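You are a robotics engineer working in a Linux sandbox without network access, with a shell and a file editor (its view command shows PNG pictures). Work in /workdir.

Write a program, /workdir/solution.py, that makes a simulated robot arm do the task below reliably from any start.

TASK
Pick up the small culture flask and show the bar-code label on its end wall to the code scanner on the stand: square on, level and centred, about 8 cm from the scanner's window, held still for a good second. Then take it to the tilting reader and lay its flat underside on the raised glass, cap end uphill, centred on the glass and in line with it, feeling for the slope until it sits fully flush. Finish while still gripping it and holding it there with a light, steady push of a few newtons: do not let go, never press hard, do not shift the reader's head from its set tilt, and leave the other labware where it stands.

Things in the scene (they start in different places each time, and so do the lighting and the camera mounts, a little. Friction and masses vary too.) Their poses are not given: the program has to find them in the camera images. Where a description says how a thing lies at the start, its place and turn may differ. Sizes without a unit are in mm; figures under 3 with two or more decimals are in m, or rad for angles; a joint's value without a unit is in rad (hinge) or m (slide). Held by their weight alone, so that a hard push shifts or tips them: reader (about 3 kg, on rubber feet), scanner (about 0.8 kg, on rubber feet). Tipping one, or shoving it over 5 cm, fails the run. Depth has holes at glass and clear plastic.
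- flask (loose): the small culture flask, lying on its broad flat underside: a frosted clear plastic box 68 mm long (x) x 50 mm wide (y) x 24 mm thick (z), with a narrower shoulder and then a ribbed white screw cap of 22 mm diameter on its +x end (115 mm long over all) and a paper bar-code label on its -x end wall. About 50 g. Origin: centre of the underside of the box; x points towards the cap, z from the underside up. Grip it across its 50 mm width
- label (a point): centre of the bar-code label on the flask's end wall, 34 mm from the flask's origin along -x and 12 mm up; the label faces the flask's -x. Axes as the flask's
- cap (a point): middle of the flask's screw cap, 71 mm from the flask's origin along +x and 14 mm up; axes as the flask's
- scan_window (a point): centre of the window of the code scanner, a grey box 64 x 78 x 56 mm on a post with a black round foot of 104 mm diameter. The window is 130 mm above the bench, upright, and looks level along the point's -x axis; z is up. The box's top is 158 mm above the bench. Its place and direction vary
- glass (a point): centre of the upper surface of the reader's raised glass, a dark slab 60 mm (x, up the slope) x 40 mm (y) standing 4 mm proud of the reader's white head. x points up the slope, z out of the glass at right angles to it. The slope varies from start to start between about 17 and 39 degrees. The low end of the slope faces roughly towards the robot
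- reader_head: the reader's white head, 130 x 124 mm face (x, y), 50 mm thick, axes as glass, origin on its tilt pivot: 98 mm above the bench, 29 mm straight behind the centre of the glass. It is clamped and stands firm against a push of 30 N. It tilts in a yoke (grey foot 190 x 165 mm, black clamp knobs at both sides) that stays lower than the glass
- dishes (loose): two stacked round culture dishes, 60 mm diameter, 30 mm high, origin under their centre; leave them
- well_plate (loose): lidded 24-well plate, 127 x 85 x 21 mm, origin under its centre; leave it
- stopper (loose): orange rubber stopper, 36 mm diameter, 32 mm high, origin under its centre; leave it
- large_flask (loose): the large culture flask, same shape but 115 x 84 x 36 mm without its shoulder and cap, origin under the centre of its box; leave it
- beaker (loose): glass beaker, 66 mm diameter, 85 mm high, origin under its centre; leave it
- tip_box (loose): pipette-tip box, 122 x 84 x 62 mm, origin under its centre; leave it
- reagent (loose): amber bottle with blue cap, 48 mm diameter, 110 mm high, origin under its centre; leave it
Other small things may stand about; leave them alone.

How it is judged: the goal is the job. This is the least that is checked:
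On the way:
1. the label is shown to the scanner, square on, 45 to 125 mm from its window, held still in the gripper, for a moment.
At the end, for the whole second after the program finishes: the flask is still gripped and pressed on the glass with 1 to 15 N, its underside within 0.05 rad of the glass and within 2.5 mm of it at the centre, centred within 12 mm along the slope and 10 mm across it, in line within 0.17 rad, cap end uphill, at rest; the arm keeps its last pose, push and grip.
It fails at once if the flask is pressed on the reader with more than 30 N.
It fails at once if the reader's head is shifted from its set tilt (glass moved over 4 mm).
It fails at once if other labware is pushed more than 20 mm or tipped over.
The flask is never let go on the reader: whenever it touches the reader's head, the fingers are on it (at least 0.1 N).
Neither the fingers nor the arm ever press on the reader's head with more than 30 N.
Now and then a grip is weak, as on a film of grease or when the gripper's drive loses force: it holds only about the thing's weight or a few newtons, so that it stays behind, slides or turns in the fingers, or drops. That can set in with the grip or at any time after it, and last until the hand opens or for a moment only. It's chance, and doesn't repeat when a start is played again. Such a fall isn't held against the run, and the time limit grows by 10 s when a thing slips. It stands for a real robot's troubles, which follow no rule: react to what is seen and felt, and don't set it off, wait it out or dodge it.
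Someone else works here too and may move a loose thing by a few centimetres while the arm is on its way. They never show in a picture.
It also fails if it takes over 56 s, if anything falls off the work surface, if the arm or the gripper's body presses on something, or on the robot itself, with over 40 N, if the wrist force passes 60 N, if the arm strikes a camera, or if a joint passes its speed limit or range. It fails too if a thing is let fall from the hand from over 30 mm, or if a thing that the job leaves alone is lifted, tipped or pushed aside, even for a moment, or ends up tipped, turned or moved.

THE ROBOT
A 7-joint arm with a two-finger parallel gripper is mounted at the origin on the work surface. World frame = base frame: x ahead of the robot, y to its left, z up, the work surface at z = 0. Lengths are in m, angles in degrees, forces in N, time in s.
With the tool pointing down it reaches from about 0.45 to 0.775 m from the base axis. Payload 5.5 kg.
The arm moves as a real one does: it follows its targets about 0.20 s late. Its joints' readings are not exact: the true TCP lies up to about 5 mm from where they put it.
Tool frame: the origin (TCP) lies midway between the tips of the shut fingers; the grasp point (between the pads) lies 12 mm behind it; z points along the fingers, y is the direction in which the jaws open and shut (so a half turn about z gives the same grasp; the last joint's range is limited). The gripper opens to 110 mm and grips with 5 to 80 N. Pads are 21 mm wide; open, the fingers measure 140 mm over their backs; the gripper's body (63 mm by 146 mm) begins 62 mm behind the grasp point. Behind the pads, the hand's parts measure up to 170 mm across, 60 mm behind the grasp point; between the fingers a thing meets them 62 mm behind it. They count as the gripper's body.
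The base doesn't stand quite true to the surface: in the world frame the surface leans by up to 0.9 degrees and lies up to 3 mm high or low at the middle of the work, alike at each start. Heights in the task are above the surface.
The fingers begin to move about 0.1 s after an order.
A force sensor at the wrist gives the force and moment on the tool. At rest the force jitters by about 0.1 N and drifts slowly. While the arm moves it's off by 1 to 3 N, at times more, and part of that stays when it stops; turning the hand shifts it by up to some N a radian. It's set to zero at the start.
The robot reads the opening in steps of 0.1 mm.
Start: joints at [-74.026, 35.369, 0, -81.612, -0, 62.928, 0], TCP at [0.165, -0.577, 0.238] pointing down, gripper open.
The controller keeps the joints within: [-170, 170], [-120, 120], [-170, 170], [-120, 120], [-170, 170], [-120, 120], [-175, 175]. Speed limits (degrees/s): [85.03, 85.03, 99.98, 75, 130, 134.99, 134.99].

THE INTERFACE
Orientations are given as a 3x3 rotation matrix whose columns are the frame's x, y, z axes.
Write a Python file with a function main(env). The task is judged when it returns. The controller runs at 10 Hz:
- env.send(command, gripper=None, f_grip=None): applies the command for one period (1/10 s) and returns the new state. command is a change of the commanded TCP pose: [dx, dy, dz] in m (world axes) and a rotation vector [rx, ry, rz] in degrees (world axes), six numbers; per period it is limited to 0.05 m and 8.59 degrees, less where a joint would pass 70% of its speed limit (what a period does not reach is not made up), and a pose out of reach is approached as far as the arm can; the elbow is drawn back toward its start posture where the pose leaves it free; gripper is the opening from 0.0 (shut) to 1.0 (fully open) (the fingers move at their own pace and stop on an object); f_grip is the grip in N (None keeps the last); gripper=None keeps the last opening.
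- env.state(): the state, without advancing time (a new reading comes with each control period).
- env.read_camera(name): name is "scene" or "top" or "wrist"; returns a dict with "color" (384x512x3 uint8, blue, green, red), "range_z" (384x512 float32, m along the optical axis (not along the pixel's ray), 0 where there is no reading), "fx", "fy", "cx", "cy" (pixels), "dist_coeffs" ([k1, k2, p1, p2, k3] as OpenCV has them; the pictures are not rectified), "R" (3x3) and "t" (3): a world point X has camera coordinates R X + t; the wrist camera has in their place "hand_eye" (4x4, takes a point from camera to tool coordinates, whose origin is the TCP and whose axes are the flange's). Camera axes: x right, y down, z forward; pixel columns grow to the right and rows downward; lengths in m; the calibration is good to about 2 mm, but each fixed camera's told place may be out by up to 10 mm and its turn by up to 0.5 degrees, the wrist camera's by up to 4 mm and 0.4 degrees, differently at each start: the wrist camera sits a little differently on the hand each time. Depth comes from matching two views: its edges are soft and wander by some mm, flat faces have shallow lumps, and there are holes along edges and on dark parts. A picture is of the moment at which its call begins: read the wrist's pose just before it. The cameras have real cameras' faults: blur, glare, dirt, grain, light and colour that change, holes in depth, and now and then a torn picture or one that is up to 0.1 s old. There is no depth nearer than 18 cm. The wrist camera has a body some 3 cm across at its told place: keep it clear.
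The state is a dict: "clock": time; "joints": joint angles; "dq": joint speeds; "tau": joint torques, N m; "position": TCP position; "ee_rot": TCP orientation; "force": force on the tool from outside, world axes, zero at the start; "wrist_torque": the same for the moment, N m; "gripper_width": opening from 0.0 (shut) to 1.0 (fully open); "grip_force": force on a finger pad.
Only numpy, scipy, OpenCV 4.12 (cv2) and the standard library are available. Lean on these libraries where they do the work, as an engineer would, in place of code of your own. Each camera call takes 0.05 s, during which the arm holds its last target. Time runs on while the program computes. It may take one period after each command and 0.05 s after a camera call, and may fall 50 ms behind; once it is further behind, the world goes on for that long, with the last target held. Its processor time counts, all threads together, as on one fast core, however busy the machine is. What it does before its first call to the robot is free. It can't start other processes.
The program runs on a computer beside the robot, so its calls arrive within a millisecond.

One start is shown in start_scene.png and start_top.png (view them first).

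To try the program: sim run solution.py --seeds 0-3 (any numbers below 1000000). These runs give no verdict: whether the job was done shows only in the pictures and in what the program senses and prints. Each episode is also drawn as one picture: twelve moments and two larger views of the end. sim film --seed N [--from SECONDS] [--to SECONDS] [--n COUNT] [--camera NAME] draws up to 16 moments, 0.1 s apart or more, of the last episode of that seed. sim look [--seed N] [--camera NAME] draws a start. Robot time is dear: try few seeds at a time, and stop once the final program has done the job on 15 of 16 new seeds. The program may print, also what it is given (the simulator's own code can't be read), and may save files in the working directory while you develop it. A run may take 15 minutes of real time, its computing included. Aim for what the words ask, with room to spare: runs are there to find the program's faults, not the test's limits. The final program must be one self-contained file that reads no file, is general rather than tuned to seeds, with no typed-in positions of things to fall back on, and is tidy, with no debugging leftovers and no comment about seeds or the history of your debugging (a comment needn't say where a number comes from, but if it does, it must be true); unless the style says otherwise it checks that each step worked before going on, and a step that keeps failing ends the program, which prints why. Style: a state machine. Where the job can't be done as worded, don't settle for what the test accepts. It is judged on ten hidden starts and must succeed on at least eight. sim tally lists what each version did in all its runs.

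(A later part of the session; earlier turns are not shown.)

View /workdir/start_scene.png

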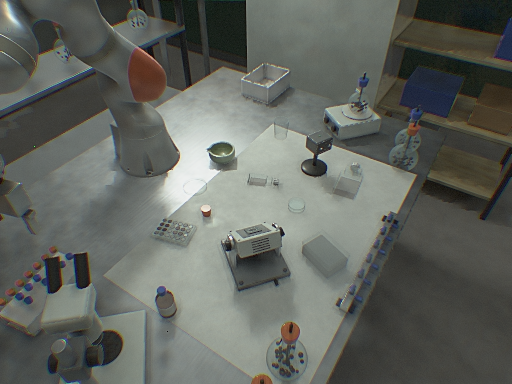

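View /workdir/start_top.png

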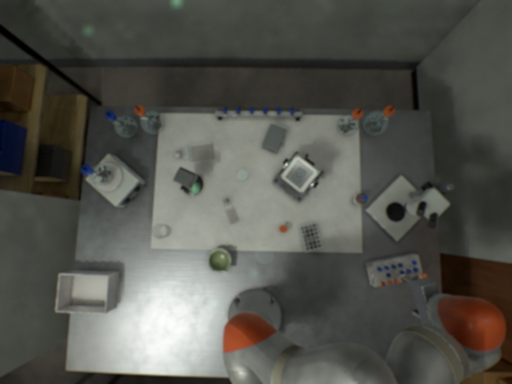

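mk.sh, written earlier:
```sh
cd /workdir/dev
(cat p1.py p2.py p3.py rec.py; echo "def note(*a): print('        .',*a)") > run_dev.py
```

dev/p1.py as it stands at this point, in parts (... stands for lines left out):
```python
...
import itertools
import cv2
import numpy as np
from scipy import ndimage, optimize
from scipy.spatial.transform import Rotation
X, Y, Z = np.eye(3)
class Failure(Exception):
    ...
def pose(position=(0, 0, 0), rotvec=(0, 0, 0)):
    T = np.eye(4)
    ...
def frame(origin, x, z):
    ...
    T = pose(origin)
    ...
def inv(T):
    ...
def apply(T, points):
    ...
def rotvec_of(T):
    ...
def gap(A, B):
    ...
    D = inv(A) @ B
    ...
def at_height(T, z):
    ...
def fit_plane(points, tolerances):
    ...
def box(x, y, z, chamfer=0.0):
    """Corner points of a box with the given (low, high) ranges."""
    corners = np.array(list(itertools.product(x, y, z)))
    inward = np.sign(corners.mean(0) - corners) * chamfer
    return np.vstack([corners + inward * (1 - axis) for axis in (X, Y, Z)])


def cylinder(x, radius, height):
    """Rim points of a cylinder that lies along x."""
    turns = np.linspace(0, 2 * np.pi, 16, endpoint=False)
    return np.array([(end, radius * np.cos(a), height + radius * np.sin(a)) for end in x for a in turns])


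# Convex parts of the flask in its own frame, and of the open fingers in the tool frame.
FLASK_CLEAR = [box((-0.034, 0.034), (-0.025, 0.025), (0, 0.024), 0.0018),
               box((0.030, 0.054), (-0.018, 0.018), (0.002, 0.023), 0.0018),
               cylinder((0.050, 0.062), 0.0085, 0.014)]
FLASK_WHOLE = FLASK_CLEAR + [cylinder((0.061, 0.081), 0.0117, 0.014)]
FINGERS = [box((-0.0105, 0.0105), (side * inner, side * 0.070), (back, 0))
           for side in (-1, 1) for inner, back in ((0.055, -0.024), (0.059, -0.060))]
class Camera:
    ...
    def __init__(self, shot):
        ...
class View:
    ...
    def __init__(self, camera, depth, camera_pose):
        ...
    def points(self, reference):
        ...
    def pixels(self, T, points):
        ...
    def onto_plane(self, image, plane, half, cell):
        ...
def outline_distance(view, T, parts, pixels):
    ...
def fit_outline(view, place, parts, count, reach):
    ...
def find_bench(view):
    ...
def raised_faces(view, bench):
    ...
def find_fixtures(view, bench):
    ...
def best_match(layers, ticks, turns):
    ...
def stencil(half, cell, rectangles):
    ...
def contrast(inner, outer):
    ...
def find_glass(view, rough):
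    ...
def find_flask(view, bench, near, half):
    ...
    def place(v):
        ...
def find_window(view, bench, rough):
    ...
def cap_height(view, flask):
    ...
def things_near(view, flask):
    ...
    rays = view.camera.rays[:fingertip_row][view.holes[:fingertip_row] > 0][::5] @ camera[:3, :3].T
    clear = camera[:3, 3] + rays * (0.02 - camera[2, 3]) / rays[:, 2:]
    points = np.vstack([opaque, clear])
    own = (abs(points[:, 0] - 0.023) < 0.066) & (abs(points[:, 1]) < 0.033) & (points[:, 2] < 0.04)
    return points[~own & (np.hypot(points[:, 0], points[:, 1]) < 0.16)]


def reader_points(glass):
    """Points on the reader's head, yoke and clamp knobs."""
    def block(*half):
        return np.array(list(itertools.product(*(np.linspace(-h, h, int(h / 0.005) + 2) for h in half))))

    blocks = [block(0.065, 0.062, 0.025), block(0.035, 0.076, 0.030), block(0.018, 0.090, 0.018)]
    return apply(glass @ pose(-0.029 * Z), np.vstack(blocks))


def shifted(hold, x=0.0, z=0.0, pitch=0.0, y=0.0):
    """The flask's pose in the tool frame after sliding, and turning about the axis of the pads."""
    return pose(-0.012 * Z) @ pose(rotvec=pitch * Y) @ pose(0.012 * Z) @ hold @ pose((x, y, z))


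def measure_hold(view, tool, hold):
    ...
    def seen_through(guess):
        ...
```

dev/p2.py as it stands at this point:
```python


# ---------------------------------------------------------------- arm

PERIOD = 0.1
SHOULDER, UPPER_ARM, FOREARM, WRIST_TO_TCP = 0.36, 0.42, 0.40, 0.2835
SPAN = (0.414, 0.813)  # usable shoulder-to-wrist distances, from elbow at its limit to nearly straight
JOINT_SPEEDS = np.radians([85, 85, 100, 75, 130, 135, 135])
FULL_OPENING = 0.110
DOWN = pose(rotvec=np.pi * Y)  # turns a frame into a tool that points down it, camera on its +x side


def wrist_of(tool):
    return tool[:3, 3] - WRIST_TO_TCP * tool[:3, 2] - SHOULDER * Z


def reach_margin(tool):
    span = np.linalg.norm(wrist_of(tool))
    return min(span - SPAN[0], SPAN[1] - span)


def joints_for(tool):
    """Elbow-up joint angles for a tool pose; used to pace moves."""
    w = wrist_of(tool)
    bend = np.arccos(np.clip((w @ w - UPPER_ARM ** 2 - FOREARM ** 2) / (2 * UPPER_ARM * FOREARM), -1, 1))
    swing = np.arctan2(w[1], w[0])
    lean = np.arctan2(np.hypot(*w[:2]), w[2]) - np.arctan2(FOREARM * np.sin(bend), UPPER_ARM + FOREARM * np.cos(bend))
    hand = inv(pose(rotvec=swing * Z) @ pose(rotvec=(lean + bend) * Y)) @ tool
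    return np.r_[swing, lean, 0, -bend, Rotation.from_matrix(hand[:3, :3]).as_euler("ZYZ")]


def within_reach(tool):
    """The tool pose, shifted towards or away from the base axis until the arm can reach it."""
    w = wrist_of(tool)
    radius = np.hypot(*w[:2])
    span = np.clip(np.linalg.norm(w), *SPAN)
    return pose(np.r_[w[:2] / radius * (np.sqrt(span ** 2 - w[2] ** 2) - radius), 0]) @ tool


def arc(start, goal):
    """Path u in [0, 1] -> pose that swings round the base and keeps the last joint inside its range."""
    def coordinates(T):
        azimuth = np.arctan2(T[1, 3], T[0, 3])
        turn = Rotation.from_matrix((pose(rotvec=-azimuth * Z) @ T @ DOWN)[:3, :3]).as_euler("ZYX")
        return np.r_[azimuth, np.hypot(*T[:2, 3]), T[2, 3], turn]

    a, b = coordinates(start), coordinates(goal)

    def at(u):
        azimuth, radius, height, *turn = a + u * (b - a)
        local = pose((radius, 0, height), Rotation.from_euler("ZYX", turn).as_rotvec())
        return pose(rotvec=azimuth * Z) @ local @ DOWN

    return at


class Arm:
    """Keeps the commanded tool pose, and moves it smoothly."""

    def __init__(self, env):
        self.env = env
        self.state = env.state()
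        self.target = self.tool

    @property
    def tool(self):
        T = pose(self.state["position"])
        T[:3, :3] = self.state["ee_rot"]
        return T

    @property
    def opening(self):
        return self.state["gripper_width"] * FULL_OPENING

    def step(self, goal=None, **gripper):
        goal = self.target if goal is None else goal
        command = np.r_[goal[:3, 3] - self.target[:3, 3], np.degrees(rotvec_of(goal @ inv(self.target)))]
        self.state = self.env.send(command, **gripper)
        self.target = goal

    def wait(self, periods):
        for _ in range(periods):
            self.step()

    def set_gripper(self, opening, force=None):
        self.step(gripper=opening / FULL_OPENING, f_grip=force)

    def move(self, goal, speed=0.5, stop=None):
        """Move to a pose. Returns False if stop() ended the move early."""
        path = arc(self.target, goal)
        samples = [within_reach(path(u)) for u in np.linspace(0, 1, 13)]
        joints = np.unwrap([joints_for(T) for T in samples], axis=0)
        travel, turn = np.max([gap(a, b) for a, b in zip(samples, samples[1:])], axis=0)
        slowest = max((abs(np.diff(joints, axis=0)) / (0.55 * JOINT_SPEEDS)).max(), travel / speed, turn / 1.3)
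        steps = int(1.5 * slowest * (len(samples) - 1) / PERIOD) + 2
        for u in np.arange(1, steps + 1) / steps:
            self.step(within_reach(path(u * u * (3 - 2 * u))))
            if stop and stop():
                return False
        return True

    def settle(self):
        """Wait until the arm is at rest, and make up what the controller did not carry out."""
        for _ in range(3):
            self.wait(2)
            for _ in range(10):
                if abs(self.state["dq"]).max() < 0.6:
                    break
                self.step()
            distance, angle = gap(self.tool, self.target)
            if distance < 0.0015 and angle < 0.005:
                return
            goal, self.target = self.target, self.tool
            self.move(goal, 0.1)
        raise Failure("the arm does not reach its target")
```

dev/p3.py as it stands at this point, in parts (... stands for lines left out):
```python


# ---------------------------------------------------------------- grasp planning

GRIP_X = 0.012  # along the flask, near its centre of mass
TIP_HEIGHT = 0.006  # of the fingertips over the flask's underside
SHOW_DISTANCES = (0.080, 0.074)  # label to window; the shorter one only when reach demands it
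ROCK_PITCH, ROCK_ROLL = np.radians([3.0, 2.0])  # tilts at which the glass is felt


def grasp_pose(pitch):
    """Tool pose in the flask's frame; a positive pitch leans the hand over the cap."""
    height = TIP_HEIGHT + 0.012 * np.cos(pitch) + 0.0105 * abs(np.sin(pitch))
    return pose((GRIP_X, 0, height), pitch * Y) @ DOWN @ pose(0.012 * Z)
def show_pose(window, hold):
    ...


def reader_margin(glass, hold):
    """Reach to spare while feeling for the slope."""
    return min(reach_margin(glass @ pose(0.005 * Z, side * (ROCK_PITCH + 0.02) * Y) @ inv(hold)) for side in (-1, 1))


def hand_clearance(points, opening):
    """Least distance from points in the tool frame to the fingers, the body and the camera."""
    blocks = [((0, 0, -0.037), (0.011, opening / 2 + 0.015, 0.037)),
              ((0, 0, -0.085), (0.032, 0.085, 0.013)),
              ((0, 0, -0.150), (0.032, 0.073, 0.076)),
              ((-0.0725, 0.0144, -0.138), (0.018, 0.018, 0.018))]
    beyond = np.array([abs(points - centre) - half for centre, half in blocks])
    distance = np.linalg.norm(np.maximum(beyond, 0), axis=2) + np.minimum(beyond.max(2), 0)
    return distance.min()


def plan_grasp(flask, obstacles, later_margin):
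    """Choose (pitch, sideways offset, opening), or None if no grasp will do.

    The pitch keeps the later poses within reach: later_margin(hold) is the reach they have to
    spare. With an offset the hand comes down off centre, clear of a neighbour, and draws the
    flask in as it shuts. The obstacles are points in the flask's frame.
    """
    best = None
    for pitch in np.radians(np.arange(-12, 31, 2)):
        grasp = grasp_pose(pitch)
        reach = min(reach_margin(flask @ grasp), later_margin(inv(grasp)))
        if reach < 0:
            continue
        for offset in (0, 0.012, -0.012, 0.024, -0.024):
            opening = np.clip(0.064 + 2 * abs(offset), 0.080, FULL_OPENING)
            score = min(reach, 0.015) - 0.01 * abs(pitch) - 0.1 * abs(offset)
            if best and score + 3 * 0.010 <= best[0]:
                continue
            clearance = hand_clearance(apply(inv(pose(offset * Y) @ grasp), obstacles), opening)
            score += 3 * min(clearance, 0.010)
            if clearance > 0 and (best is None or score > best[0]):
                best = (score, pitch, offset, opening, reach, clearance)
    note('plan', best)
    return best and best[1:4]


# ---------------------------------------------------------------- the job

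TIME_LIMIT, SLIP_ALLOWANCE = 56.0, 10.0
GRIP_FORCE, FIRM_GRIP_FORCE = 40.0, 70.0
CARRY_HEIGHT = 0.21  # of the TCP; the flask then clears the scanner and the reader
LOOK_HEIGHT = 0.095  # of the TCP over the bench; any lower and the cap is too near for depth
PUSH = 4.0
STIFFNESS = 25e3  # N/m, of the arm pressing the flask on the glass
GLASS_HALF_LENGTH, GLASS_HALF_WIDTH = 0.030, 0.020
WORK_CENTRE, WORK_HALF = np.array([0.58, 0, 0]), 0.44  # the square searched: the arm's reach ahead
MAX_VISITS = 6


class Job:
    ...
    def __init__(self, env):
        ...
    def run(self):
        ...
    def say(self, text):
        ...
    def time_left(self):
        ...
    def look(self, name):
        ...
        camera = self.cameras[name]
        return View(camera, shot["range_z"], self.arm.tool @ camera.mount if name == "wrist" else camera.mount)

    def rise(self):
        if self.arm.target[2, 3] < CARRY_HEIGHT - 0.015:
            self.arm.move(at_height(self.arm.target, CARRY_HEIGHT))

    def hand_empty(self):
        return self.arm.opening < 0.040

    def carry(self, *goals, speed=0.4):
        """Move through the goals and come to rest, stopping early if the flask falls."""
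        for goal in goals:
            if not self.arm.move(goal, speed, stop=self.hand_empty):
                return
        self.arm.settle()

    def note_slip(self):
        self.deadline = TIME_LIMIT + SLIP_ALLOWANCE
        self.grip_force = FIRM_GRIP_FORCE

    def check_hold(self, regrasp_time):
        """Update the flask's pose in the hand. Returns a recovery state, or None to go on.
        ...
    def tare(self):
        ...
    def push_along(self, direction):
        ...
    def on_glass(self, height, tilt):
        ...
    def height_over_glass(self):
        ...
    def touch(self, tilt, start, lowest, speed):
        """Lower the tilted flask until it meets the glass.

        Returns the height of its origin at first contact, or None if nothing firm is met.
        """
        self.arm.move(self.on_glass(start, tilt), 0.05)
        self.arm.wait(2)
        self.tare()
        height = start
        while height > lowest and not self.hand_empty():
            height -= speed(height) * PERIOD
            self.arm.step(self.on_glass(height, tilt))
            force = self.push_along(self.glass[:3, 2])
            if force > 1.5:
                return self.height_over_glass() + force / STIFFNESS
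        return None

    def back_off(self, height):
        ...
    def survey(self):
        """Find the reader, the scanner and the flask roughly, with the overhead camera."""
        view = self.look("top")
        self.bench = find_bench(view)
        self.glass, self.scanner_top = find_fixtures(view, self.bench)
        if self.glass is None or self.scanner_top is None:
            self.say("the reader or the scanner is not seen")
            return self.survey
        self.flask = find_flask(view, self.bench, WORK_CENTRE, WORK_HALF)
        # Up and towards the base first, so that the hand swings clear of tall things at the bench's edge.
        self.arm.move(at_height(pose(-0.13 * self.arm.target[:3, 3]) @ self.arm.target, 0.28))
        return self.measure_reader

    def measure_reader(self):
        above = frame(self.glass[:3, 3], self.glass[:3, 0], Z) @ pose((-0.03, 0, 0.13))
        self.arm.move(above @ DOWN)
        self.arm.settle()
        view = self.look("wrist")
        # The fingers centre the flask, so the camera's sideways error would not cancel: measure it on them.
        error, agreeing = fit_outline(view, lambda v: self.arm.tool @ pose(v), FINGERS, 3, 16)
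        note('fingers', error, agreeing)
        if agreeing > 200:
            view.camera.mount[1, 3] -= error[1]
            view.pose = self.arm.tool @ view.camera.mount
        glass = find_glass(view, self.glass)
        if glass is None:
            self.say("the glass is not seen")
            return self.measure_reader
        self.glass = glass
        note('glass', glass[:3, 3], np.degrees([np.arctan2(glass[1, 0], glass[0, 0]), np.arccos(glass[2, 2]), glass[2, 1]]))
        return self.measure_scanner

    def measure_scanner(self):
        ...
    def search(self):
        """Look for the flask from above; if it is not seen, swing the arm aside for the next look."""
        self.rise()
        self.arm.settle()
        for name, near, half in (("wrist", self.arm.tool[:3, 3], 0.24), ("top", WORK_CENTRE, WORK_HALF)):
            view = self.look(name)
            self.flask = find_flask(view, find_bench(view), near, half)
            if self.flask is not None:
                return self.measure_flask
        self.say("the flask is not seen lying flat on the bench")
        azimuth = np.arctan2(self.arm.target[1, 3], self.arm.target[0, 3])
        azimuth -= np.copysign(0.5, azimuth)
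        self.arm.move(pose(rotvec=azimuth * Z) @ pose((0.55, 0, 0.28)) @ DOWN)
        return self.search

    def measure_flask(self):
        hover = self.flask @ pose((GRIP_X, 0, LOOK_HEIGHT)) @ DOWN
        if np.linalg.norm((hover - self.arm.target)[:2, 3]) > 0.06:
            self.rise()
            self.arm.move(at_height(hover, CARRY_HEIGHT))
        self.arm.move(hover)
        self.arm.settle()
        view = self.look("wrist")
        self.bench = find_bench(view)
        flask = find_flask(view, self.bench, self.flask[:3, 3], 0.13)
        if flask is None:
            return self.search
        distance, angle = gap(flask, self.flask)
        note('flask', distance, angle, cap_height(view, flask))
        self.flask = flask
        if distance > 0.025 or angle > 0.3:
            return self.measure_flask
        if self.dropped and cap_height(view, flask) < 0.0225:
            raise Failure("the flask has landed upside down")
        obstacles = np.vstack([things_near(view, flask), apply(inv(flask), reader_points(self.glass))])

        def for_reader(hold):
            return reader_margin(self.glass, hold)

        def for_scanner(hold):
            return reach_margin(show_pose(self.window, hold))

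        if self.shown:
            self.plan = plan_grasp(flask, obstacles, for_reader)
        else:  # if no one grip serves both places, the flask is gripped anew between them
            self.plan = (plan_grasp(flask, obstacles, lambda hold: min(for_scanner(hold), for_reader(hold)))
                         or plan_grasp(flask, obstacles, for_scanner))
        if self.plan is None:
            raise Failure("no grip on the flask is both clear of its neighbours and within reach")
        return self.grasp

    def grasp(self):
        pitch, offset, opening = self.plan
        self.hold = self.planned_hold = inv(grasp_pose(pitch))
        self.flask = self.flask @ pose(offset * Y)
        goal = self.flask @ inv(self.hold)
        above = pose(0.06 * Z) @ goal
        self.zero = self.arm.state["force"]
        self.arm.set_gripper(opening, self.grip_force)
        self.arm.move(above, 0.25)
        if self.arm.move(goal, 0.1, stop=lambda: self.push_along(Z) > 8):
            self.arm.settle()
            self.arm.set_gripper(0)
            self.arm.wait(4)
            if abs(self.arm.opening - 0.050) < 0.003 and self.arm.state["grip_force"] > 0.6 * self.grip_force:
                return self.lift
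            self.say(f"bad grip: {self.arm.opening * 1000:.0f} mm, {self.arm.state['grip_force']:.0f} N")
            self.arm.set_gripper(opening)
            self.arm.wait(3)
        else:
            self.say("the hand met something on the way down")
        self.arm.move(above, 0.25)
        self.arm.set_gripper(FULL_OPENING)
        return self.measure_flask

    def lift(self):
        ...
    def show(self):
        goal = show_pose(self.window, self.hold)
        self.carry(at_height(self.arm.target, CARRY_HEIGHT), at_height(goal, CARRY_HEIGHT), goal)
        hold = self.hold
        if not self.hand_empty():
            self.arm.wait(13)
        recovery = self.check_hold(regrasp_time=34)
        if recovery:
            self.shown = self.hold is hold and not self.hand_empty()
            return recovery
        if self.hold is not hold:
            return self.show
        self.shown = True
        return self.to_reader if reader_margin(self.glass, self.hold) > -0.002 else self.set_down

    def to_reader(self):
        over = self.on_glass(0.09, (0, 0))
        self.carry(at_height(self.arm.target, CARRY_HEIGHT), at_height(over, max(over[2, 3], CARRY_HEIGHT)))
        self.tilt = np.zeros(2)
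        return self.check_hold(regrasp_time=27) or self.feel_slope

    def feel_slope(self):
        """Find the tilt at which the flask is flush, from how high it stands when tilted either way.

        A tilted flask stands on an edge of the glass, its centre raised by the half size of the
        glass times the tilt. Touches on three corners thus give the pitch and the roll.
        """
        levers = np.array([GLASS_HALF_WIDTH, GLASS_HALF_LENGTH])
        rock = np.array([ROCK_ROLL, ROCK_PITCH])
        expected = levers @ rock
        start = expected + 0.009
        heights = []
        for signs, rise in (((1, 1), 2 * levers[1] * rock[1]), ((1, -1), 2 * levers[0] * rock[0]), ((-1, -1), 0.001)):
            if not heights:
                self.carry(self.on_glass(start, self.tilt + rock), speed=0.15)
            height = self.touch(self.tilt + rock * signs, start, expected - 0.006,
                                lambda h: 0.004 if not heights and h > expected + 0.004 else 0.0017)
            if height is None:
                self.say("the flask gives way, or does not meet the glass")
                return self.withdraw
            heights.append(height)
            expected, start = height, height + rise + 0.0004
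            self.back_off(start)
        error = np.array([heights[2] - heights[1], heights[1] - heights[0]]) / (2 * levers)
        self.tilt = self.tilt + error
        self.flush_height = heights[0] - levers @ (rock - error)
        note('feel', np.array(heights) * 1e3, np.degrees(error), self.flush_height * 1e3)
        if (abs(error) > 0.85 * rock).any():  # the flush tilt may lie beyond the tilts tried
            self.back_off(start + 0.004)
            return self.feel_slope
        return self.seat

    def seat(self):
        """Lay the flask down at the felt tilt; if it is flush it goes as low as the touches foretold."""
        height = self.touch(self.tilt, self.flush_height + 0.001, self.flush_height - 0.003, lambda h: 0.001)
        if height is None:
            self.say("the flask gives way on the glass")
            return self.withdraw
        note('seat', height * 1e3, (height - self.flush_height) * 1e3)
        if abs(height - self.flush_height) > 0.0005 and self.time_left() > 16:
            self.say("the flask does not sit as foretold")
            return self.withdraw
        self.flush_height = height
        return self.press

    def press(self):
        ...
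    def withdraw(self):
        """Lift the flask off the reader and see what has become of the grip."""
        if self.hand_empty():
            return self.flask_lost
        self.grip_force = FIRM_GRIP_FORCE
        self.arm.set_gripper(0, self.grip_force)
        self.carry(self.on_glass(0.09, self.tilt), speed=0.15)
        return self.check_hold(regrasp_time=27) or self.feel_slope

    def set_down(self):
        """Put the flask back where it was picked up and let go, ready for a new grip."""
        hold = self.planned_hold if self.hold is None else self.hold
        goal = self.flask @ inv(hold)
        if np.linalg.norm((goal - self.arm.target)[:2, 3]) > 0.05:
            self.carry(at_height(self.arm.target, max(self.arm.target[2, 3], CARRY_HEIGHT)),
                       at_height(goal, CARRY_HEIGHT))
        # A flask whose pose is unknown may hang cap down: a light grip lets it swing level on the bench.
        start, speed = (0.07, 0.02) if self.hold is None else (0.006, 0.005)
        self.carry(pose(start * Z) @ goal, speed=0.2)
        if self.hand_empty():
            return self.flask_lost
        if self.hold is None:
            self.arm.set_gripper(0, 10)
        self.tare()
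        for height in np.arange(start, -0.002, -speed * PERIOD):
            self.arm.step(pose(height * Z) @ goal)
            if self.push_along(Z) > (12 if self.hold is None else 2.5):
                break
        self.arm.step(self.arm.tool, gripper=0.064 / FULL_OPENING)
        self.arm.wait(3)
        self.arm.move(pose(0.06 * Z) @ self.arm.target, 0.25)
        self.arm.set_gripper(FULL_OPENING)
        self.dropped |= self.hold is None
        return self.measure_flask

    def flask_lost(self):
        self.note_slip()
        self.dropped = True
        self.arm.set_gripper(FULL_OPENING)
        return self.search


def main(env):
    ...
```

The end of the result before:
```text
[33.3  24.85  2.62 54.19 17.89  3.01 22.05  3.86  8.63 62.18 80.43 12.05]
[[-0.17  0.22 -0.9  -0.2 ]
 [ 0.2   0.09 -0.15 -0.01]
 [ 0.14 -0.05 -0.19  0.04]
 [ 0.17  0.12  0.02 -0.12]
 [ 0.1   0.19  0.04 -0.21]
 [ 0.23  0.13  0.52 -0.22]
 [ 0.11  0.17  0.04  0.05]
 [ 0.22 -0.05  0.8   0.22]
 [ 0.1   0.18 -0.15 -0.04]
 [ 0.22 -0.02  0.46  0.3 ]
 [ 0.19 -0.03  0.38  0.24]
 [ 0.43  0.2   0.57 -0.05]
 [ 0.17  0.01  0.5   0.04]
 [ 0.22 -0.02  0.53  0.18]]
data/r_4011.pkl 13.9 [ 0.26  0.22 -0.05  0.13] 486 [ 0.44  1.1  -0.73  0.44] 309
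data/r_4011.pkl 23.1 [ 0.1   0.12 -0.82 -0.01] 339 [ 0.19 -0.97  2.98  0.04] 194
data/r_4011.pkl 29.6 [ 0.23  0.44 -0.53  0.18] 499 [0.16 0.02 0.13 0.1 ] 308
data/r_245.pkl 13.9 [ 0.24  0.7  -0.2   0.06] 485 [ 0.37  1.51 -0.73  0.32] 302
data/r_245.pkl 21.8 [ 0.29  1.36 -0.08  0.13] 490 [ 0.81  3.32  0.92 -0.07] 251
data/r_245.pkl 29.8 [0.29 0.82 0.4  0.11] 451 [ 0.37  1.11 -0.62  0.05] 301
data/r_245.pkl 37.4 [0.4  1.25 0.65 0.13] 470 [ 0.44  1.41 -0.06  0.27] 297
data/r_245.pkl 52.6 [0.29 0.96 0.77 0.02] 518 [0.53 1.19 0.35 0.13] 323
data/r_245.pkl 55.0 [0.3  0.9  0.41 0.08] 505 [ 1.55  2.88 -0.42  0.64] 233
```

```bash
cd /workdir/dev; python3 - <<'E'
def sub(s,a,b):
    assert s.count(a)==1,(s.count(a),a); return s.replace(a,b)
def between(s,a,b,new):
    i=s.index(a); j=s.index(b,i); return s[:i]+new+s[j:]
s=open('p1.py').read()
s=between(s,"def box(","def cylinder",'''def box(x, y, z, radius=0.0):
    """Points on the rounded corners of a box with the given (low, high) ranges."""
    corners = np.array(list(itertools.product(x, y, z)))
    inward = np.sign(corners.mean(0) - corners) * radius
    directions = (X, Y, Z, X + Y, X + Z, Y + Z, X + Y + Z)
    return np.unique(np.vstack([corners + inward * (1 - d / np.linalg.norm(d)) for d in directions]), axis=0)


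''')
s=between(s,"# Convex parts of the flask","FINGERS =",'''# Convex parts of the flask in its own frame, sized to its outline in the depth pictures,
# and of the fully open fingers in the tool frame.
FLASK_CLEAR = [box((-0.034, 0.0334), (-0.0249, 0.0249), (0, 0.024), 0.0026),
               box((0.025, 0.0542), (-0.0179, 0.0179), (0.003, 0.022), 0.0039),
               cylinder((0.050, 0.063), 0.0086, 0.014)]
FLASK_WHOLE = FLASK_CLEAR + [cylinder((0.062, 0.0805), 0.012, 0.014)]
''')
s=between(s,"def reader_points","def shifted",'''def fixture_points(glass, window):
    """Points that fill the reader's head, yoke and clamp knobs, and the scanner's box."""
    def block(*half):
        return np.array(list(itertools.product(*(np.linspace(-h, h, int(h / 0.006) + 2) for h in half))))

    reader = np.vstack([block(0.065, 0.062, 0.025), block(0.035, 0.076, 0.030), block(0.018, 0.090, 0.018)])
    return np.vstack([apply(glass @ pose(-0.029 * Z), reader),
                      apply(window @ pose(-0.040 * X), block(0.042, 0.039, 0.028))])


''')
open('p1.py','w').write(s)

s=open('p2.py').read()
s=between(s,"def arc(","class Arm",'''def to_swing(tool):
    """(azimuth, radius, height, yaw, pitch, roll) of a tool pose.

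    Straight lines in these coordinates swing round the base and keep the last joint in its range.
    """
    azimuth = np.arctan2(tool[1, 3], tool[0, 3])
    turn = Rotation.from_matrix((pose(rotvec=-azimuth * Z) @ tool @ DOWN)[:3, :3]).as_euler("ZYX")
    return np.r_[azimuth, np.hypot(*tool[:2, 3]), tool[2, 3], turn]


def from_swing(coordinates):
    azimuth, radius, height, yaw, pitch, roll = coordinates
    turn = pose(rotvec=yaw * Z) @ pose(rotvec=pitch * Y) @ pose(rotvec=roll * X)
    return within_reach(pose(rotvec=azimuth * Z) @ pose((radius, 0, height)) @ turn @ DOWN)


def trajectory(poses, speed):
    """Swing coordinates, one row per period, of a path through poses, with ramps and rounded corners."""
    corners = [to_swing(T) for T in poses]
    path = np.vstack([np.linspace(a, b, 10, endpoint=False) for a, b in zip(corners, corners[1:])] + corners[-1:])
    samples = [from_swing(row) for row in path]
    joints = np.unwrap([joints_for(T) for T in samples], axis=0)
    travel, turn = np.transpose([gap(a, b) for a, b in zip(samples, samples[1:])])
    durations = np.max([(abs(np.diff(joints, axis=0)) / (0.55 * JOINT_SPEEDS)).max(1), travel / speed, turn / 1.2], 0)
    times = np.r_[0, np.cumsum(durations + 1e-6)]
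    ticks = np.linspace(0, times[-1], int(times[-1] / PERIOD) + 2)
    steady = np.transpose([np.interp(ticks, times, column) for column in path.T])
    ramp = 4 if times[-1] > 0.25 else 2
    padded = np.pad(steady, ((ramp - 2, ramp - 1), (0, 0)), mode="edge")
    return np.lib.stride_tricks.sliding_window_view(padded, ramp, axis=0).mean(2)


''')
s=between(s,"    def move(","    def settle",'''    def move(self, *goals, speed=0.45, stop=None):
        """Move through poses. Returns False if stop() ended the move early."""
        for coordinates in trajectory((self.target, *goals), speed):
            self.step(from_swing(coordinates))
            if stop and stop():
                return False
        return True

''')
s=sub(s,"self.move(goal, 0.1)","self.move(goal, speed=0.1)")
s=sub(s,"< 0.6:","< 1.0:")
open('p2.py','w').write(s)

s=open('p3.py').read()
s=sub(s,"np.radians([3.0, 2.0])","np.radians([2.5, 1.75])")
s=sub(s,"SHOW_DISTANCES =","OPENING = 0.080\nSHOW_DISTANCES =")
s=between(s,"def hand_clearance","def plan_grasp",'''def hand_clearance(points, tool, opening):
    """Least distance from points to the fingers, the body and the camera as they come down to `tool`."""
    blocks = [((0, 0, -0.037), (0.011, opening / 2 + 0.015, 0.037)),
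              ((0, 0, -0.085), (0.032, 0.085, 0.013)),
              ((0, 0, -0.150), (0.032, 0.073, 0.076)),
              ((-0.0725, 0.0144, -0.138), (0.018, 0.018, 0.018))]
    points = points[np.linalg.norm((points - tool[:3, 3])[:, :2], axis=1) < 0.16]
    local = apply(inv(tool), np.vstack([points - rise * Z for rise in (0, 0.03, 0.06)]))
    beyond = np.array([abs(local - centre) - half for centre, half in blocks])
    distance = np.linalg.norm(np.maximum(beyond, 0), axis=2) + np.minimum(beyond.max(2), 0)
    return distance.min(initial=0.1)


def plan_hover(flask, fixtures):
    """Tool pose for a close look at the flask, moved off centre or higher if a fixture is near."""
    for height in (LOOK_HEIGHT, 0.13, 0.17):
        for x, y in ((0, 0), (0, 0.02), (0, -0.02), (-0.03, 0), (0.03, 0)):
            hover = within_reach(flask @ pose((GRIP_X + x, y, height)) @ DOWN)
            if hand_clearance(fixtures, hover, OPENING) > 0.02:
                return hover
    return at_height(hover, CARRY_HEIGHT)


''')
s=sub(s,"0.064 + 2 * abs(offset), 0.080,","0.064 + 2 * abs(offset), OPENING,")
s=sub(s,"hand_clearance(apply(inv(pose(offset * Y) @ grasp), obstacles), opening)","hand_clearance(obstacles, pose(offset * Y) @ grasp, opening)")
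lines='''CARRY_HEIGHT = 0.21  # of the TCP; the flask then clears the scanner and the reader
LOOK_HEIGHT = 0.095  # of the TCP over the bench; any lower and the cap is too near for depth
'''
s=sub(s,lines,""); s=sub(s,"OPENING = 0.080\n","OPENING = 0.080\n"+lines)
s=between(s,"    def rise(","    def hand_empty",'''    def route(self, goal):
        """Poses that lead to a goal: straight if it is close by, else up, across and down."""
        here = self.arm.target
        if np.linalg.norm((goal - here)[:2, 3]) < 0.05:
            return [goal]
        return [at_height(T, max(T[2, 3], CARRY_HEIGHT)) for T in (here, goal)] + [goal]

''')
s=between(s,"        for goal in goals:\n            if not self.arm.move","    def note_slip",'''        if self.arm.move(*goals, speed=speed, stop=self.hand_empty):
            self.arm.settle()

''')
s=sub(s,"self.arm.move(self.on_glass(start, tilt), 0.05)\n        self.arm.wait(2)","self.arm.move(self.on_glass(start, tilt), speed=0.05)\n        self.arm.wait(1)")
s=sub(s,'''        # Up and towards the base first, so that the hand swings clear of tall things at the bench's edge.
        self.arm.move(at_height(pose(-0.13 * self.arm.target[:3, 3]) @ self.arm.target, 0.28))
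''','''        # Up and towards the base first, so that the hand swings clear of tall things at the bench's edge.
        self.arm.move(at_height(pose(-0.13 * self.arm.target[:3, 3]) @ self.arm.target, 0.28))
''')
s=sub(s,'''        self.rise()
        self.arm.settle()
        for name''','''        self.arm.move(at_height(self.arm.target, max(self.arm.target[2, 3], CARRY_HEIGHT)))
        self.arm.settle()
        for name''')
s=between(s,"        hover = self.flask @ pose((GRIP_X, 0, LOOK","        self.arm.settle()",'''        fixtures = fixture_points(self.glass, self.window)
        self.arm.set_gripper(OPENING)
        self.arm.move(*self.route(plan_hover(self.flask, fixtures)))
''')
s=sub(s,"reader_points(self.glass))])","fixtures)])")
s=sub(s,'''        self.arm.set_gripper(opening, self.grip_force)
        self.arm.move(above, 0.25)
        if self.arm.move(goal, 0.1, stop''','''        self.arm.move(above, speed=0.25)
        self.arm.set_gripper(opening, self.grip_force)
        if self.arm.move(goal, speed=0.1, stop''')
s=sub(s,'''        self.arm.move(above, 0.25)
        self.arm.set_gripper(FULL_OPENING)
''','''        self.arm.move(above, speed=0.25)
''')
s=sub(s,"self.carry(at_height(self.arm.target, CARRY_HEIGHT), at_height(goal, CARRY_HEIGHT), goal)","self.carry(*self.route(goal))")
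s=sub(s,"self.arm.wait(13)","self.arm.wait(12)")
s=sub(s,'''        over = self.on_glass(0.09, (0, 0))
        self.carry(at_height(self.arm.target, CARRY_HEIGHT), at_height(over, max(over[2, 3], CARRY_HEIGHT)))
''','''        self.carry(*self.route(self.on_glass(0.08, (0, 0))))
''')
s=sub(s,"start = expected + 0.009","start = expected + 0.007")
s=sub(s,"h > expected + 0.004 else 0.0017","h > expected + 0.003 else 0.0023")
s=sub(s,"self.flush_height + 0.001, self.flush_height - 0.003, lambda h: 0.001)","self.flush_height + 0.0012, self.flush_height - 0.003, lambda h: 0.0012)")
s=sub(s,"abs(height - self.flush_height) > 0.0005","not -0.0004 < height - self.flush_height < 0.0009")
s=sub(s,"self.on_glass(0.09, self.tilt)","self.on_glass(0.08, self.tilt)")
s=between(s,"        if np.linalg.norm((goal - self.arm.target)[:2, 3]) > 0.05:","        # A flask whose","")
s=sub(s,"        self.carry(pose(start * Z) @ goal, speed=0.2)\n","        self.carry(*self.route(pose(start * Z) @ goal), speed=0.35)\n")
s=sub(s,'''        self.arm.move(pose(0.06 * Z) @ self.arm.target, 0.25)
        self.arm.set_gripper(FULL_OPENING)
''','''        self.arm.move(pose(0.06 * Z) @ self.arm.target, speed=0.25)
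''')
s=sub(s,'''        self.dropped = True
        self.arm.set_gripper(FULL_OPENING)
''','''        self.dropped = True
        self.arm.set_gripper(OPENING)
''')
open('p3.py','w').write(s)
E
sh mk.sh; cd ..; sim run dev/run_dev.py --seeds 1; sim run dev/run_dev.py --seeds 5
```

```text
seed 1: ran (34.05 s)
  peaks (forces smoothed over 0.04 s; joint_speed as a share of its limit): {'wrist_N': 4.38, 'joint_speed': 0.65}
  printed:
      0.0 s  survey
      0.7 s  measure_reader
            . fingers [0.0011 0.0025 0.0002] 467
            . glass [ 0.4843 -0.0924  0.1323] [-22.7725  23.9987  -0.6575]
      3.5 s  measure_scanner
            . stub 0.98071784 0.0
            . window [0.5477 0.4673 0.1325] -22.524750708113793
      6.5 s  measure_flask
            . flask 0.018122824824343572 0.006512916092182981 0.024234693
            . plan (np.float64(0.02869885563688743), np.float64(0.17453292519943295), 0, np.float64(0.08), np.float64(0.0004441848888817601), np.float64(0.02716563213388365))
      8.7 s  grasp
     10.9 s  lift
            . hold [ 0.8415  1.0402  0.4284 -0.0633] 511 0 0
     12.1 s  show
            . hold [ 0.7128  0.6885  0.0049 -0.0877] 499 0 0
     16.9 s  to_reader
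            . hold [ 0.7748  0.8325  0.3684 -0.0449] 492 0 0
     20.9 s  feel_slope
            . feel [1.6459 1.4368 1.35  ] [-0.1243 -0.1997] -0.4219173331832631
     29.1 s  seat
            . seat -0.13561724900832192 0.2863000841749411
     30.8 s  press
            . press -0.295617249008322 [2.0518 2.0708]
            . press -0.37316711383460277 [3.5467 3.595  3.6516 3.6569 3.6722 3.7054 3.5762 3.7914 3.6445 3.6641]
     32.8 s  done: the flask is flush on the glass, pushed with 3.7 N
    /workdir/dev/data/r_245.pkl
seed 1 drawn, picture: /workdir/pics/film_20_1.png
1 run
seed 5: ran (29.77 s, 0.32 s of it while the program computed)
  peaks (forces smoothed over 0.04 s; joint_speed as a share of its limit): {'wrist_N': 6.22, 'joint_speed': 0.55}
  printed:
      0.0 s  survey
      0.7 s  measure_reader
            . fingers [-0.0032 -0.0008  0.0016] 397
            . glass [ 0.5112 -0.15    0.1319] [-36.6361  18.6989  -0.6087]
      3.5 s  measure_scanner
            . stub 0.99663574 0.008005371
            . window [0.6073 0.2884 0.1318] -38.07965381431591
      6.2 s  measure_flask
            . flask 0.009392591876023848 0.0034203916754307656 0.024097152
            . plan (np.float64(0.01983798214653494), np.float64(0.0), 0.024, np.float64(0.11), np.float64(0.029986007037860696), np.float64(0.002412660715511647))
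      8.3 s  grasp
     10.8 s  lift
            . hold [ 0.3424  1.5397  2.3052 -0.1291] 428 0 0
     12.0 s  show
            . hold [ 0.3517  1.5156  1.6791 -0.0697] 387 0 0
     15.2 s  to_reader
            . hold [ 0.4732  1.9649  2.8282 -0.0828] 426 0 0
     17.8 s  feel_slope
            . feel [2.5155 2.4852 2.5926] [ 0.1538 -0.029 ] 0.6341767029261502
     25.6 s  seat
            . seat 1.0024727167203238 0.36829601379417365
     27.1 s  press
            . press 0.8424727167203239 [3.2984 3.2478 3.1501 3.0667 3.1906 3.1747 3.0512 3.1402 3.1807 3.0839]
     28.5 s  done: the flask is flush on the glass, pushed with 3.2 N
    /workdir/dev/data/r_1611.pkl
seed 5 drawn, picture: /workdir/pics/film_21_5.png
1 run
```

View /workdir/pics/film_21_5.png

```bash
cd /workdir; sim film --seed 1 --from 15.5 --to 16.7 --n 2 --camera top;  sim film --seed 5 --from 9 --to 11.4 --n 12 --camera wrist; cd dev; python3 - <<'E'
import pickle,numpy as np
np.set_printoptions(precision=1,suppress=True,linewidth=160)
D=pickle.load(open('data/r_1611.pkl','rb'))
for s,c,k in D['log']:
  if 8.3<s['clock']<12: print(round(s['clock'],2),s['position']*1e3,np.round(s['force'],1),round(s['gripper_width']*110,1),round(s['grip_force']))
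D=pickle.load(open('data/r_245.pkl','rb'))
for s,c,k in D['log']:
  if 12<s['clock']<21: print(round(s['clock'],2),s['position']*1e3,np.round(s['dq']),s['joints'][3].round(1))
print(np.array([s['joints'] for s,_,_ in D['log']]).min(0))
E
```

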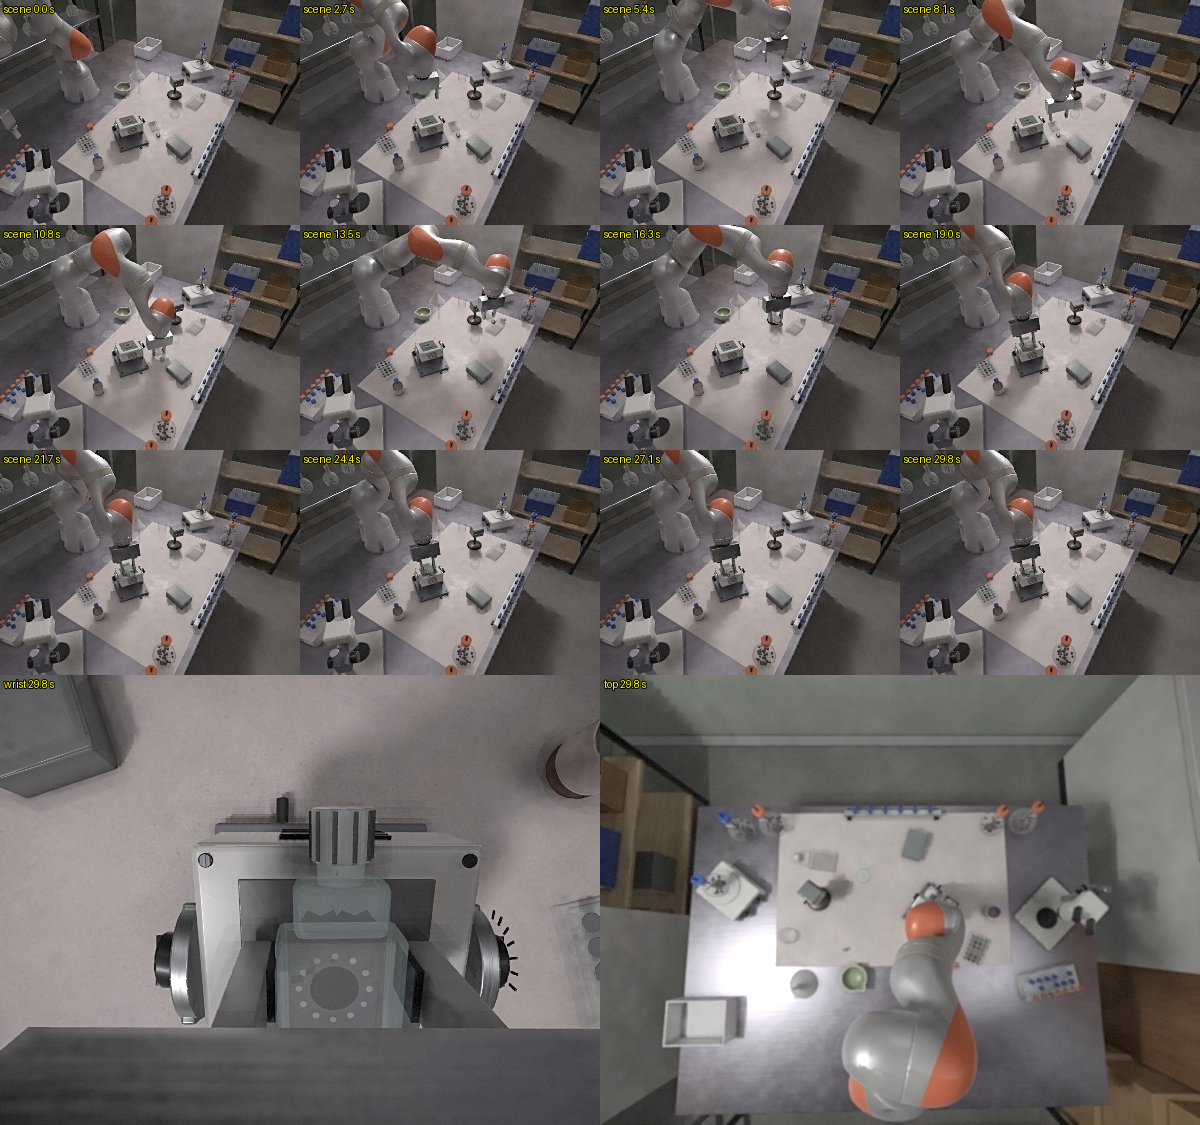

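```text
picture: /workdir/pics/part_1_1.png
picture: /workdir/pics/part_2_5.png
8.35 [626.8 -19.8  91.6] [-0.8 -0.8  0. ] 80.0 0
8.82 [627.  -19.8  90.6] [-1.1 -0.8  1.4] 80.0 0
8.92 [628.1 -19.6  86.4] [-0.9 -0.8  0.9] 80.0 0
9.02 [629.5 -19.2  79.5] [-1.4 -0.6 -0.6] 80.0 0
9.12 [630.5 -19.   74.7] [-1.1 -0.2  0.3] 102.1 0
9.22 [631.  -18.9  71.5] [-1.  -0.7  0.1] 109.1 0
9.32 [631.2 -18.8  68. ] [-0.7 -0.6  1. ] 109.9 0
9.42 [631.4 -18.8  63.1] [-1.2 -0.2  0.2] 110.0 0
9.52 [631.4 -18.8  56.5] [-0.8 -1.5  0.1] 110.0 0
9.62 [631.4 -18.8  48.8] [-0.6 -1.3  0.9] 110.0 0
9.72 [631.4 -18.8  40.5] [ 0.2 -0.6  0.2] 110.0 0
9.82 [631.4 -18.8  32.2] [-1.5 -1.  -0.1] 110.0 0
9.92 [631.4 -18.8  24.7] [-1.  -0.2 -0.3] 110.0 0
10.02 [631.3 -18.8  18.8] [-1.  -1.   0.1] 110.0 0
10.12 [631.3 -18.8  14.8] [-0.6 -0.7 -0.4] 110.0 0
10.22 [631.3 -18.8  12.7] [-0.7 -0.9 -0.2] 110.0 0
10.32 [631.3 -18.8  11.8] [-0.9 -0.8 -0.3] 110.0 0
10.42 [631.3 -18.8  11.4] [-0.7 -0.8 -0.1] 110.0 0
10.52 [631.3 -18.8  11.3] [-1.1 -0.9 -0.1] 84.1 0
10.62 [631.3 -18.8  11.2] [-0.8 -0.6  0.2] 49.6 40
10.72 [631.3 -18.8  11.2] [-1.  -0.7  1. ] 49.6 40
10.82 [631.3 -18.8  11.2] [-1.2 -0.7  1.1] 49.6 40
10.92 [631.3 -18.8  11.4] [-1.  -0.8 -0.8] 49.6 40
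11.02 [631.2 -18.8  13.4] [-1.1 -0.9 -0.7] 49.6 40
11.12 [631.2 -18.8  18.6] [-0.2 -0.9 -1.3] 49.6 40
11.22 [631.3 -18.8  27.6] [-0.6 -1.4 -2.2] 49.6 40
11.32 [631.4 -18.8  40.5] [-0.9 -0.1 -1.4] 49.6 40
11.42 [631.5 -18.8  55.5] [-1.2 -0.6  0. ] 49.6 40
11.52 [631.6 -18.8  69.7] [-0.6 -0.5  0. ] 49.6 40
11.62 [631.6 -18.8  81.2] [-0.4 -0.2  1.2] 49.6 40
11.72 [631.5 -18.8  89.1] [-1.3 -1.4  0.9] 49.6 40
11.82 [631.5 -18.8  93.2] [-1.7 -1.2  0.3] 49.6 40
11.92 [631.4 -18.8  95. ] [-0.9 -1.3 -0.2] 49.6 40
12.1 [522.7 116.9  98.1] [ 0. -0. -0.  0. -0.  1.  0.] -92.2
12.25 [522.6 116.9  99.1] [ 0. -2. -0.  0.  0.  2.  0.] -92.2
12.35 [522.5 116.9 103.9] [ 0. -8. -0.  1.  0.  9.  1.] -92.1
12.45 [522.7 116.9 116. ] [  0. -15.  -0.   3.  -0.  18.   2.] -92.0
12.55 [523.6 117.7 135.7] [  1. -18.   0.   8.  -0.  26.   3.] -91.4
12.65 [526.7 121.  159.3] [  4. -14.   1.  17.  -1.  30.   5.] -90.2
12.75 [532.6 128.1 180.8] [ 8. -5.  2. 25. -2. 29.  6.] -88.1
12.85 [541.6 139.9 196. ] [11.  7.  3. 32. -3. 24.  7.] -85.3
12.95 [553.1 156.  204.1] [14. 16.  3. 37. -3. 20.  8.] -81.8
13.05 [565.5 174.9 207.7] [15. 20.  3. 39. -3. 19.  7.] -78.0
13.15 [577.7 194.9 209.2] [15. 22.  2. 40. -3. 18.  7.] -74.1
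13.25 [588.9 215.1 209.8] [15. 22.  2. 41. -3. 18.  7.] -70.0
13.35 [599.1 235.2 210. ] [15. 22.  2. 41. -3. 18.  6.] -66.0
13.45 [608.3 254.9 210.1] [14. 22.  1. 41. -2. 18.  6.] -61.9
13.55 [616.3 273.9 210.2] [14. 22.  1. 41. -2. 18.  5.] -57.8
13.65 [623.4 292.1 210.2] [13. 22.  1. 41. -2. 19.  4.] -53.7
13.75 [629.5 309.4 210.2] [12. 21.  0. 41. -1. 19.  4.] -49.7
13.85 [634.8 325.6 210.2] [12. 21.  0. 40. -1. 19.  4.] -45.6
13.95 [639.3 340.7 210.1] [11. 21. -0. 40. -1. 19.  3.] -41.6
14.05 [643.1 354.7 210.1] [10. 21. -0. 41. -1. 20.  3.] -37.6
14.15 [646.5 367.8 210.1] [10. 22. -0. 43. -0. 21.  3.] -33.4
14.25 [649.5 380.4 210.2] [10. 24. -0. 47. -0. 23.  3.] -28.8
14.35 [652.1 392.1 209.4] [ 9. 25. -0. 46. -0. 21.  2.] -24.1
14.45 [653.7 402.2 204.2] [ 7. 22. -1. 32. -0. 10.  1.] -20.0
14.55 [654.3 409.9 192. ] [ 5. 18. -1. 15.  0. -3. -0.] -17.7
14.65 [654.8 415.2 175.2] [ 3. 16. -1.  6.  0. -9. -1.] -16.7
14.75 [655.5 418.3 157.1] [  1.  13.  -1.   2.   0. -11.  -1.] -16.3
14.85 [656.  419.6 142.4] [ 1.  8. -1. -1.  1. -8. -1.] -16.3
14.95 [656.2 420.2 134.3] [ 0.  3. -1. -0.  1. -4. -1.] -16.3
15.05 [656.3 420.4 130.9] [ 0.  1. -1. -0.  1. -2. -0.] -16.4
15.15 [656.4 420.6 129.5] [ 0.  1. -1. -0.  1. -1. -0.] -16.4
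15.25 [656.4 420.6 128.9] [ 0.  1. -1.  1.  1.  0. -0.] -16.4
15.35 [656.5 421.  128.5] [ 0.  2. -1.  3.  1.  1.  0.] -16.2
15.45 [656.6 421.5 128. ] [ 0.  2. -1.  3.  0.  1. -0.] -15.9
15.55 [656.7 421.9 127.7] [ 0.  1. -1.  1.  1.  1.  0.] -15.6
15.65 [656.7 422.1 127.6] [ 0.  0. -1.  1.  1.  0. -0.] -15.5
15.75 [656.7 422.1 127.6] [ 0.  0. -1.  0.  1.  0.  0.] -15.5
15.85 [656.7 422.2 127.5] [ 0.  0. -0.  0.  0.  0. -0.] -15.5
15.95 [656.7 422.2 127.5] [ 0.  0. -1.  0.  0.  0.  0.] -15.5
16.05 [656.7 422.2 127.5] [-0. -0. -0.  0.  0. -0. -0.] -15.5
16.15 [656.7 422.2 127.6] [ 0.  0. -0. -0.  0.  0. -0.] -15.5
16.25 [656.7 422.2 127.5] [ 0.  0. -0.  0.  0. -0. -0.] -15.5
16.35 [656.7 422.2 127.6] [ 0. -0. -0.  0.  0.  0. -0.] -15.5
16.45 [656.7 422.2 127.5] [ 0.  0. -0.  0.  0.  0. -0.] -15.5
16.55 [656.7 422.2 127.6] [ 0. -0. -0. -0.  0.  0. -0.] -15.5
16.65 [656.7 422.2 127.5] [ 0. -0. -0. -0.  0.  0. -0.] -15.5
16.75 [656.7 422.2 127.5] [ 0.  0. -0.  0.  0. -0. -0.] -15.5
16.85 [656.7 422.2 127.6] [ 0. -0. -0. -0.  0.  0. -0.] -15.5
17.0 [656.7 422.1 128. ] [ 0. -1. -0.  1.  0.  2.  0.] -15.4
17.1 [656.5 422.  132.6] [ 0. -5. -0.  2.  0.  7.  1.] -15.3
17.2 [656.  421.5 143.9] [ -0. -10.  -0.   1.   0.  10.   1.] -15.2
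17.3 [655.6 419.8 160.2] [ -1. -13.  -1.   0.  -0.  12.  -0.] -15.1
17.4 [656.1 415.8 178.4] [ -3. -15.  -1.  -5.  -1.   9.  -2.] -15.2
17.5 [657.2 409.1 193.6] [ -5. -20.  -1. -22.  -1.  -3.  -5.] -16.5
17.6 [658.3 399.4 202.5] [ -7. -23.  -2. -38.  -2. -16.  -7.] -19.5
17.7 [659.1 387.4 206.7] [ -8. -24.  -2. -44.  -2. -22.  -9.] -23.7
17.8 [659.5 373.6 208.5] [ -9. -24.  -2. -45.  -2. -23.  -9.] -28.2
17.9 [659.5 358.7 209.4] [ -9. -23.  -3. -43.  -2. -23. -10.] -32.5
18.0 [659.1 342.8 209.8] [ -9. -22.  -3. -41.  -3. -23. -10.] -36.8
18.1 [658.2 326.2 210.1] [-10. -21.  -3. -40.  -3. -23. -10.] -40.8
18.2 [656.8 308.6 210.3] [-10. -21.  -3. -40.  -3. -22. -11.] -44.8
18.3 [654.9 290.1 210.5] [-10. -21.  -3. -39.  -3. -23. -11.] -48.8
18.4 [652.3 270.7 210.7] [-11. -21.  -3. -40.  -3. -23. -12.] -52.7
18.5 [649.  250.2 210.9] [-11. -22.  -4. -39.  -3. -24. -12.] -56.7
18.6 [644.8 229.  211.2] [-12. -22.  -4. -40.  -4. -24. -13.] -60.6
18.7 [639.7 207.2 211.4] [-12. -22.  -4. -40.  -4. -24. -13.] -64.6
18.8 [633.6 184.8 211.7] [-12. -22.  -4. -40.  -4. -25. -13.] -68.5
18.9 [626.4 162.1 212. ] [-13. -22.  -4. -40.  -4. -25. -14.] -72.5
19.0 [618.1 139.1 212.3] [-13. -23.  -4. -40.  -4. -26. -14.] -76.5
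19.1 [608.7 116.  212.6] [-13. -23.  -4. -40.  -4. -26. -14.] -80.5
19.2 [598.   93.  212.9] [-14. -23.  -5. -40.  -4. -27. -15.] -84.4
19.3 [586.2  70.1 213.2] [-14. -23.  -5. -40.  -4. -27. -15.] -88.4
19.4 [573.1  47.6 213.6] [-14. -24.  -5. -40.  -4. -27. -15.] -92.4
19.5 [558.8  25.6 213.9] [-15. -24.  -5. -40.  -4. -28. -16.] -96.4
19.6 [543.3   4.1 214.3] [-15. -24.  -5. -40.  -4. -28. -16.] -100.4
19.7 [526.5 -16.6 214.7] [-16. -25.  -5. -40.  -4. -28. -17.] -104.4
19.8 [508.8 -36.1 215.1] [-15. -24.  -5. -38.  -3. -26. -17.] -108.3
19.9 [492.2 -52.6 215.3] [-13. -20.  -4. -31.  -3. -22. -15.] -111.8
20.0 [478.5 -64.9 215.5] [-10. -15.  -3. -23.  -2. -16. -11.] -114.5
20.1 [468.9 -72.9 215.6] [ -6.  -9.  -2. -14.  -1. -10.  -7.] -116.4
20.2 [463.9 -76.9 215.6] [-3. -4. -0. -6. -1. -4. -3.] -117.3
20.3 [461.8 -78.6 215.6] [-1. -2. -0. -3. -0. -2. -1.] -117.7
20.4 [460.8 -79.3 215.6] [-1. -1. -0. -1. -0. -1. -0.] -117.9
20.5 [460.4 -79.6 215.6] [-0. -0. -0. -0. -0. -0. -0.] -118.0
20.6 [460.3 -79.7 215.6] [-0. -0.  0. -0.  0. -0. -0.] -118.0
20.7 [460.2 -80.1 215.8] [-1. -0. -0. -0.  0.  0. -1.] -118.0
20.8 [460.  -80.6 216.2] [-1. -1.  0.  0.  0.  0. -1.] -118.0
20.9 [460.  -81.  216.4] [-1. -0.  0. -0. -0.  0. -0.] -118.1
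[ -74.    15.2   -9.6 -118.3   -9.4   20.    -0. ]
```

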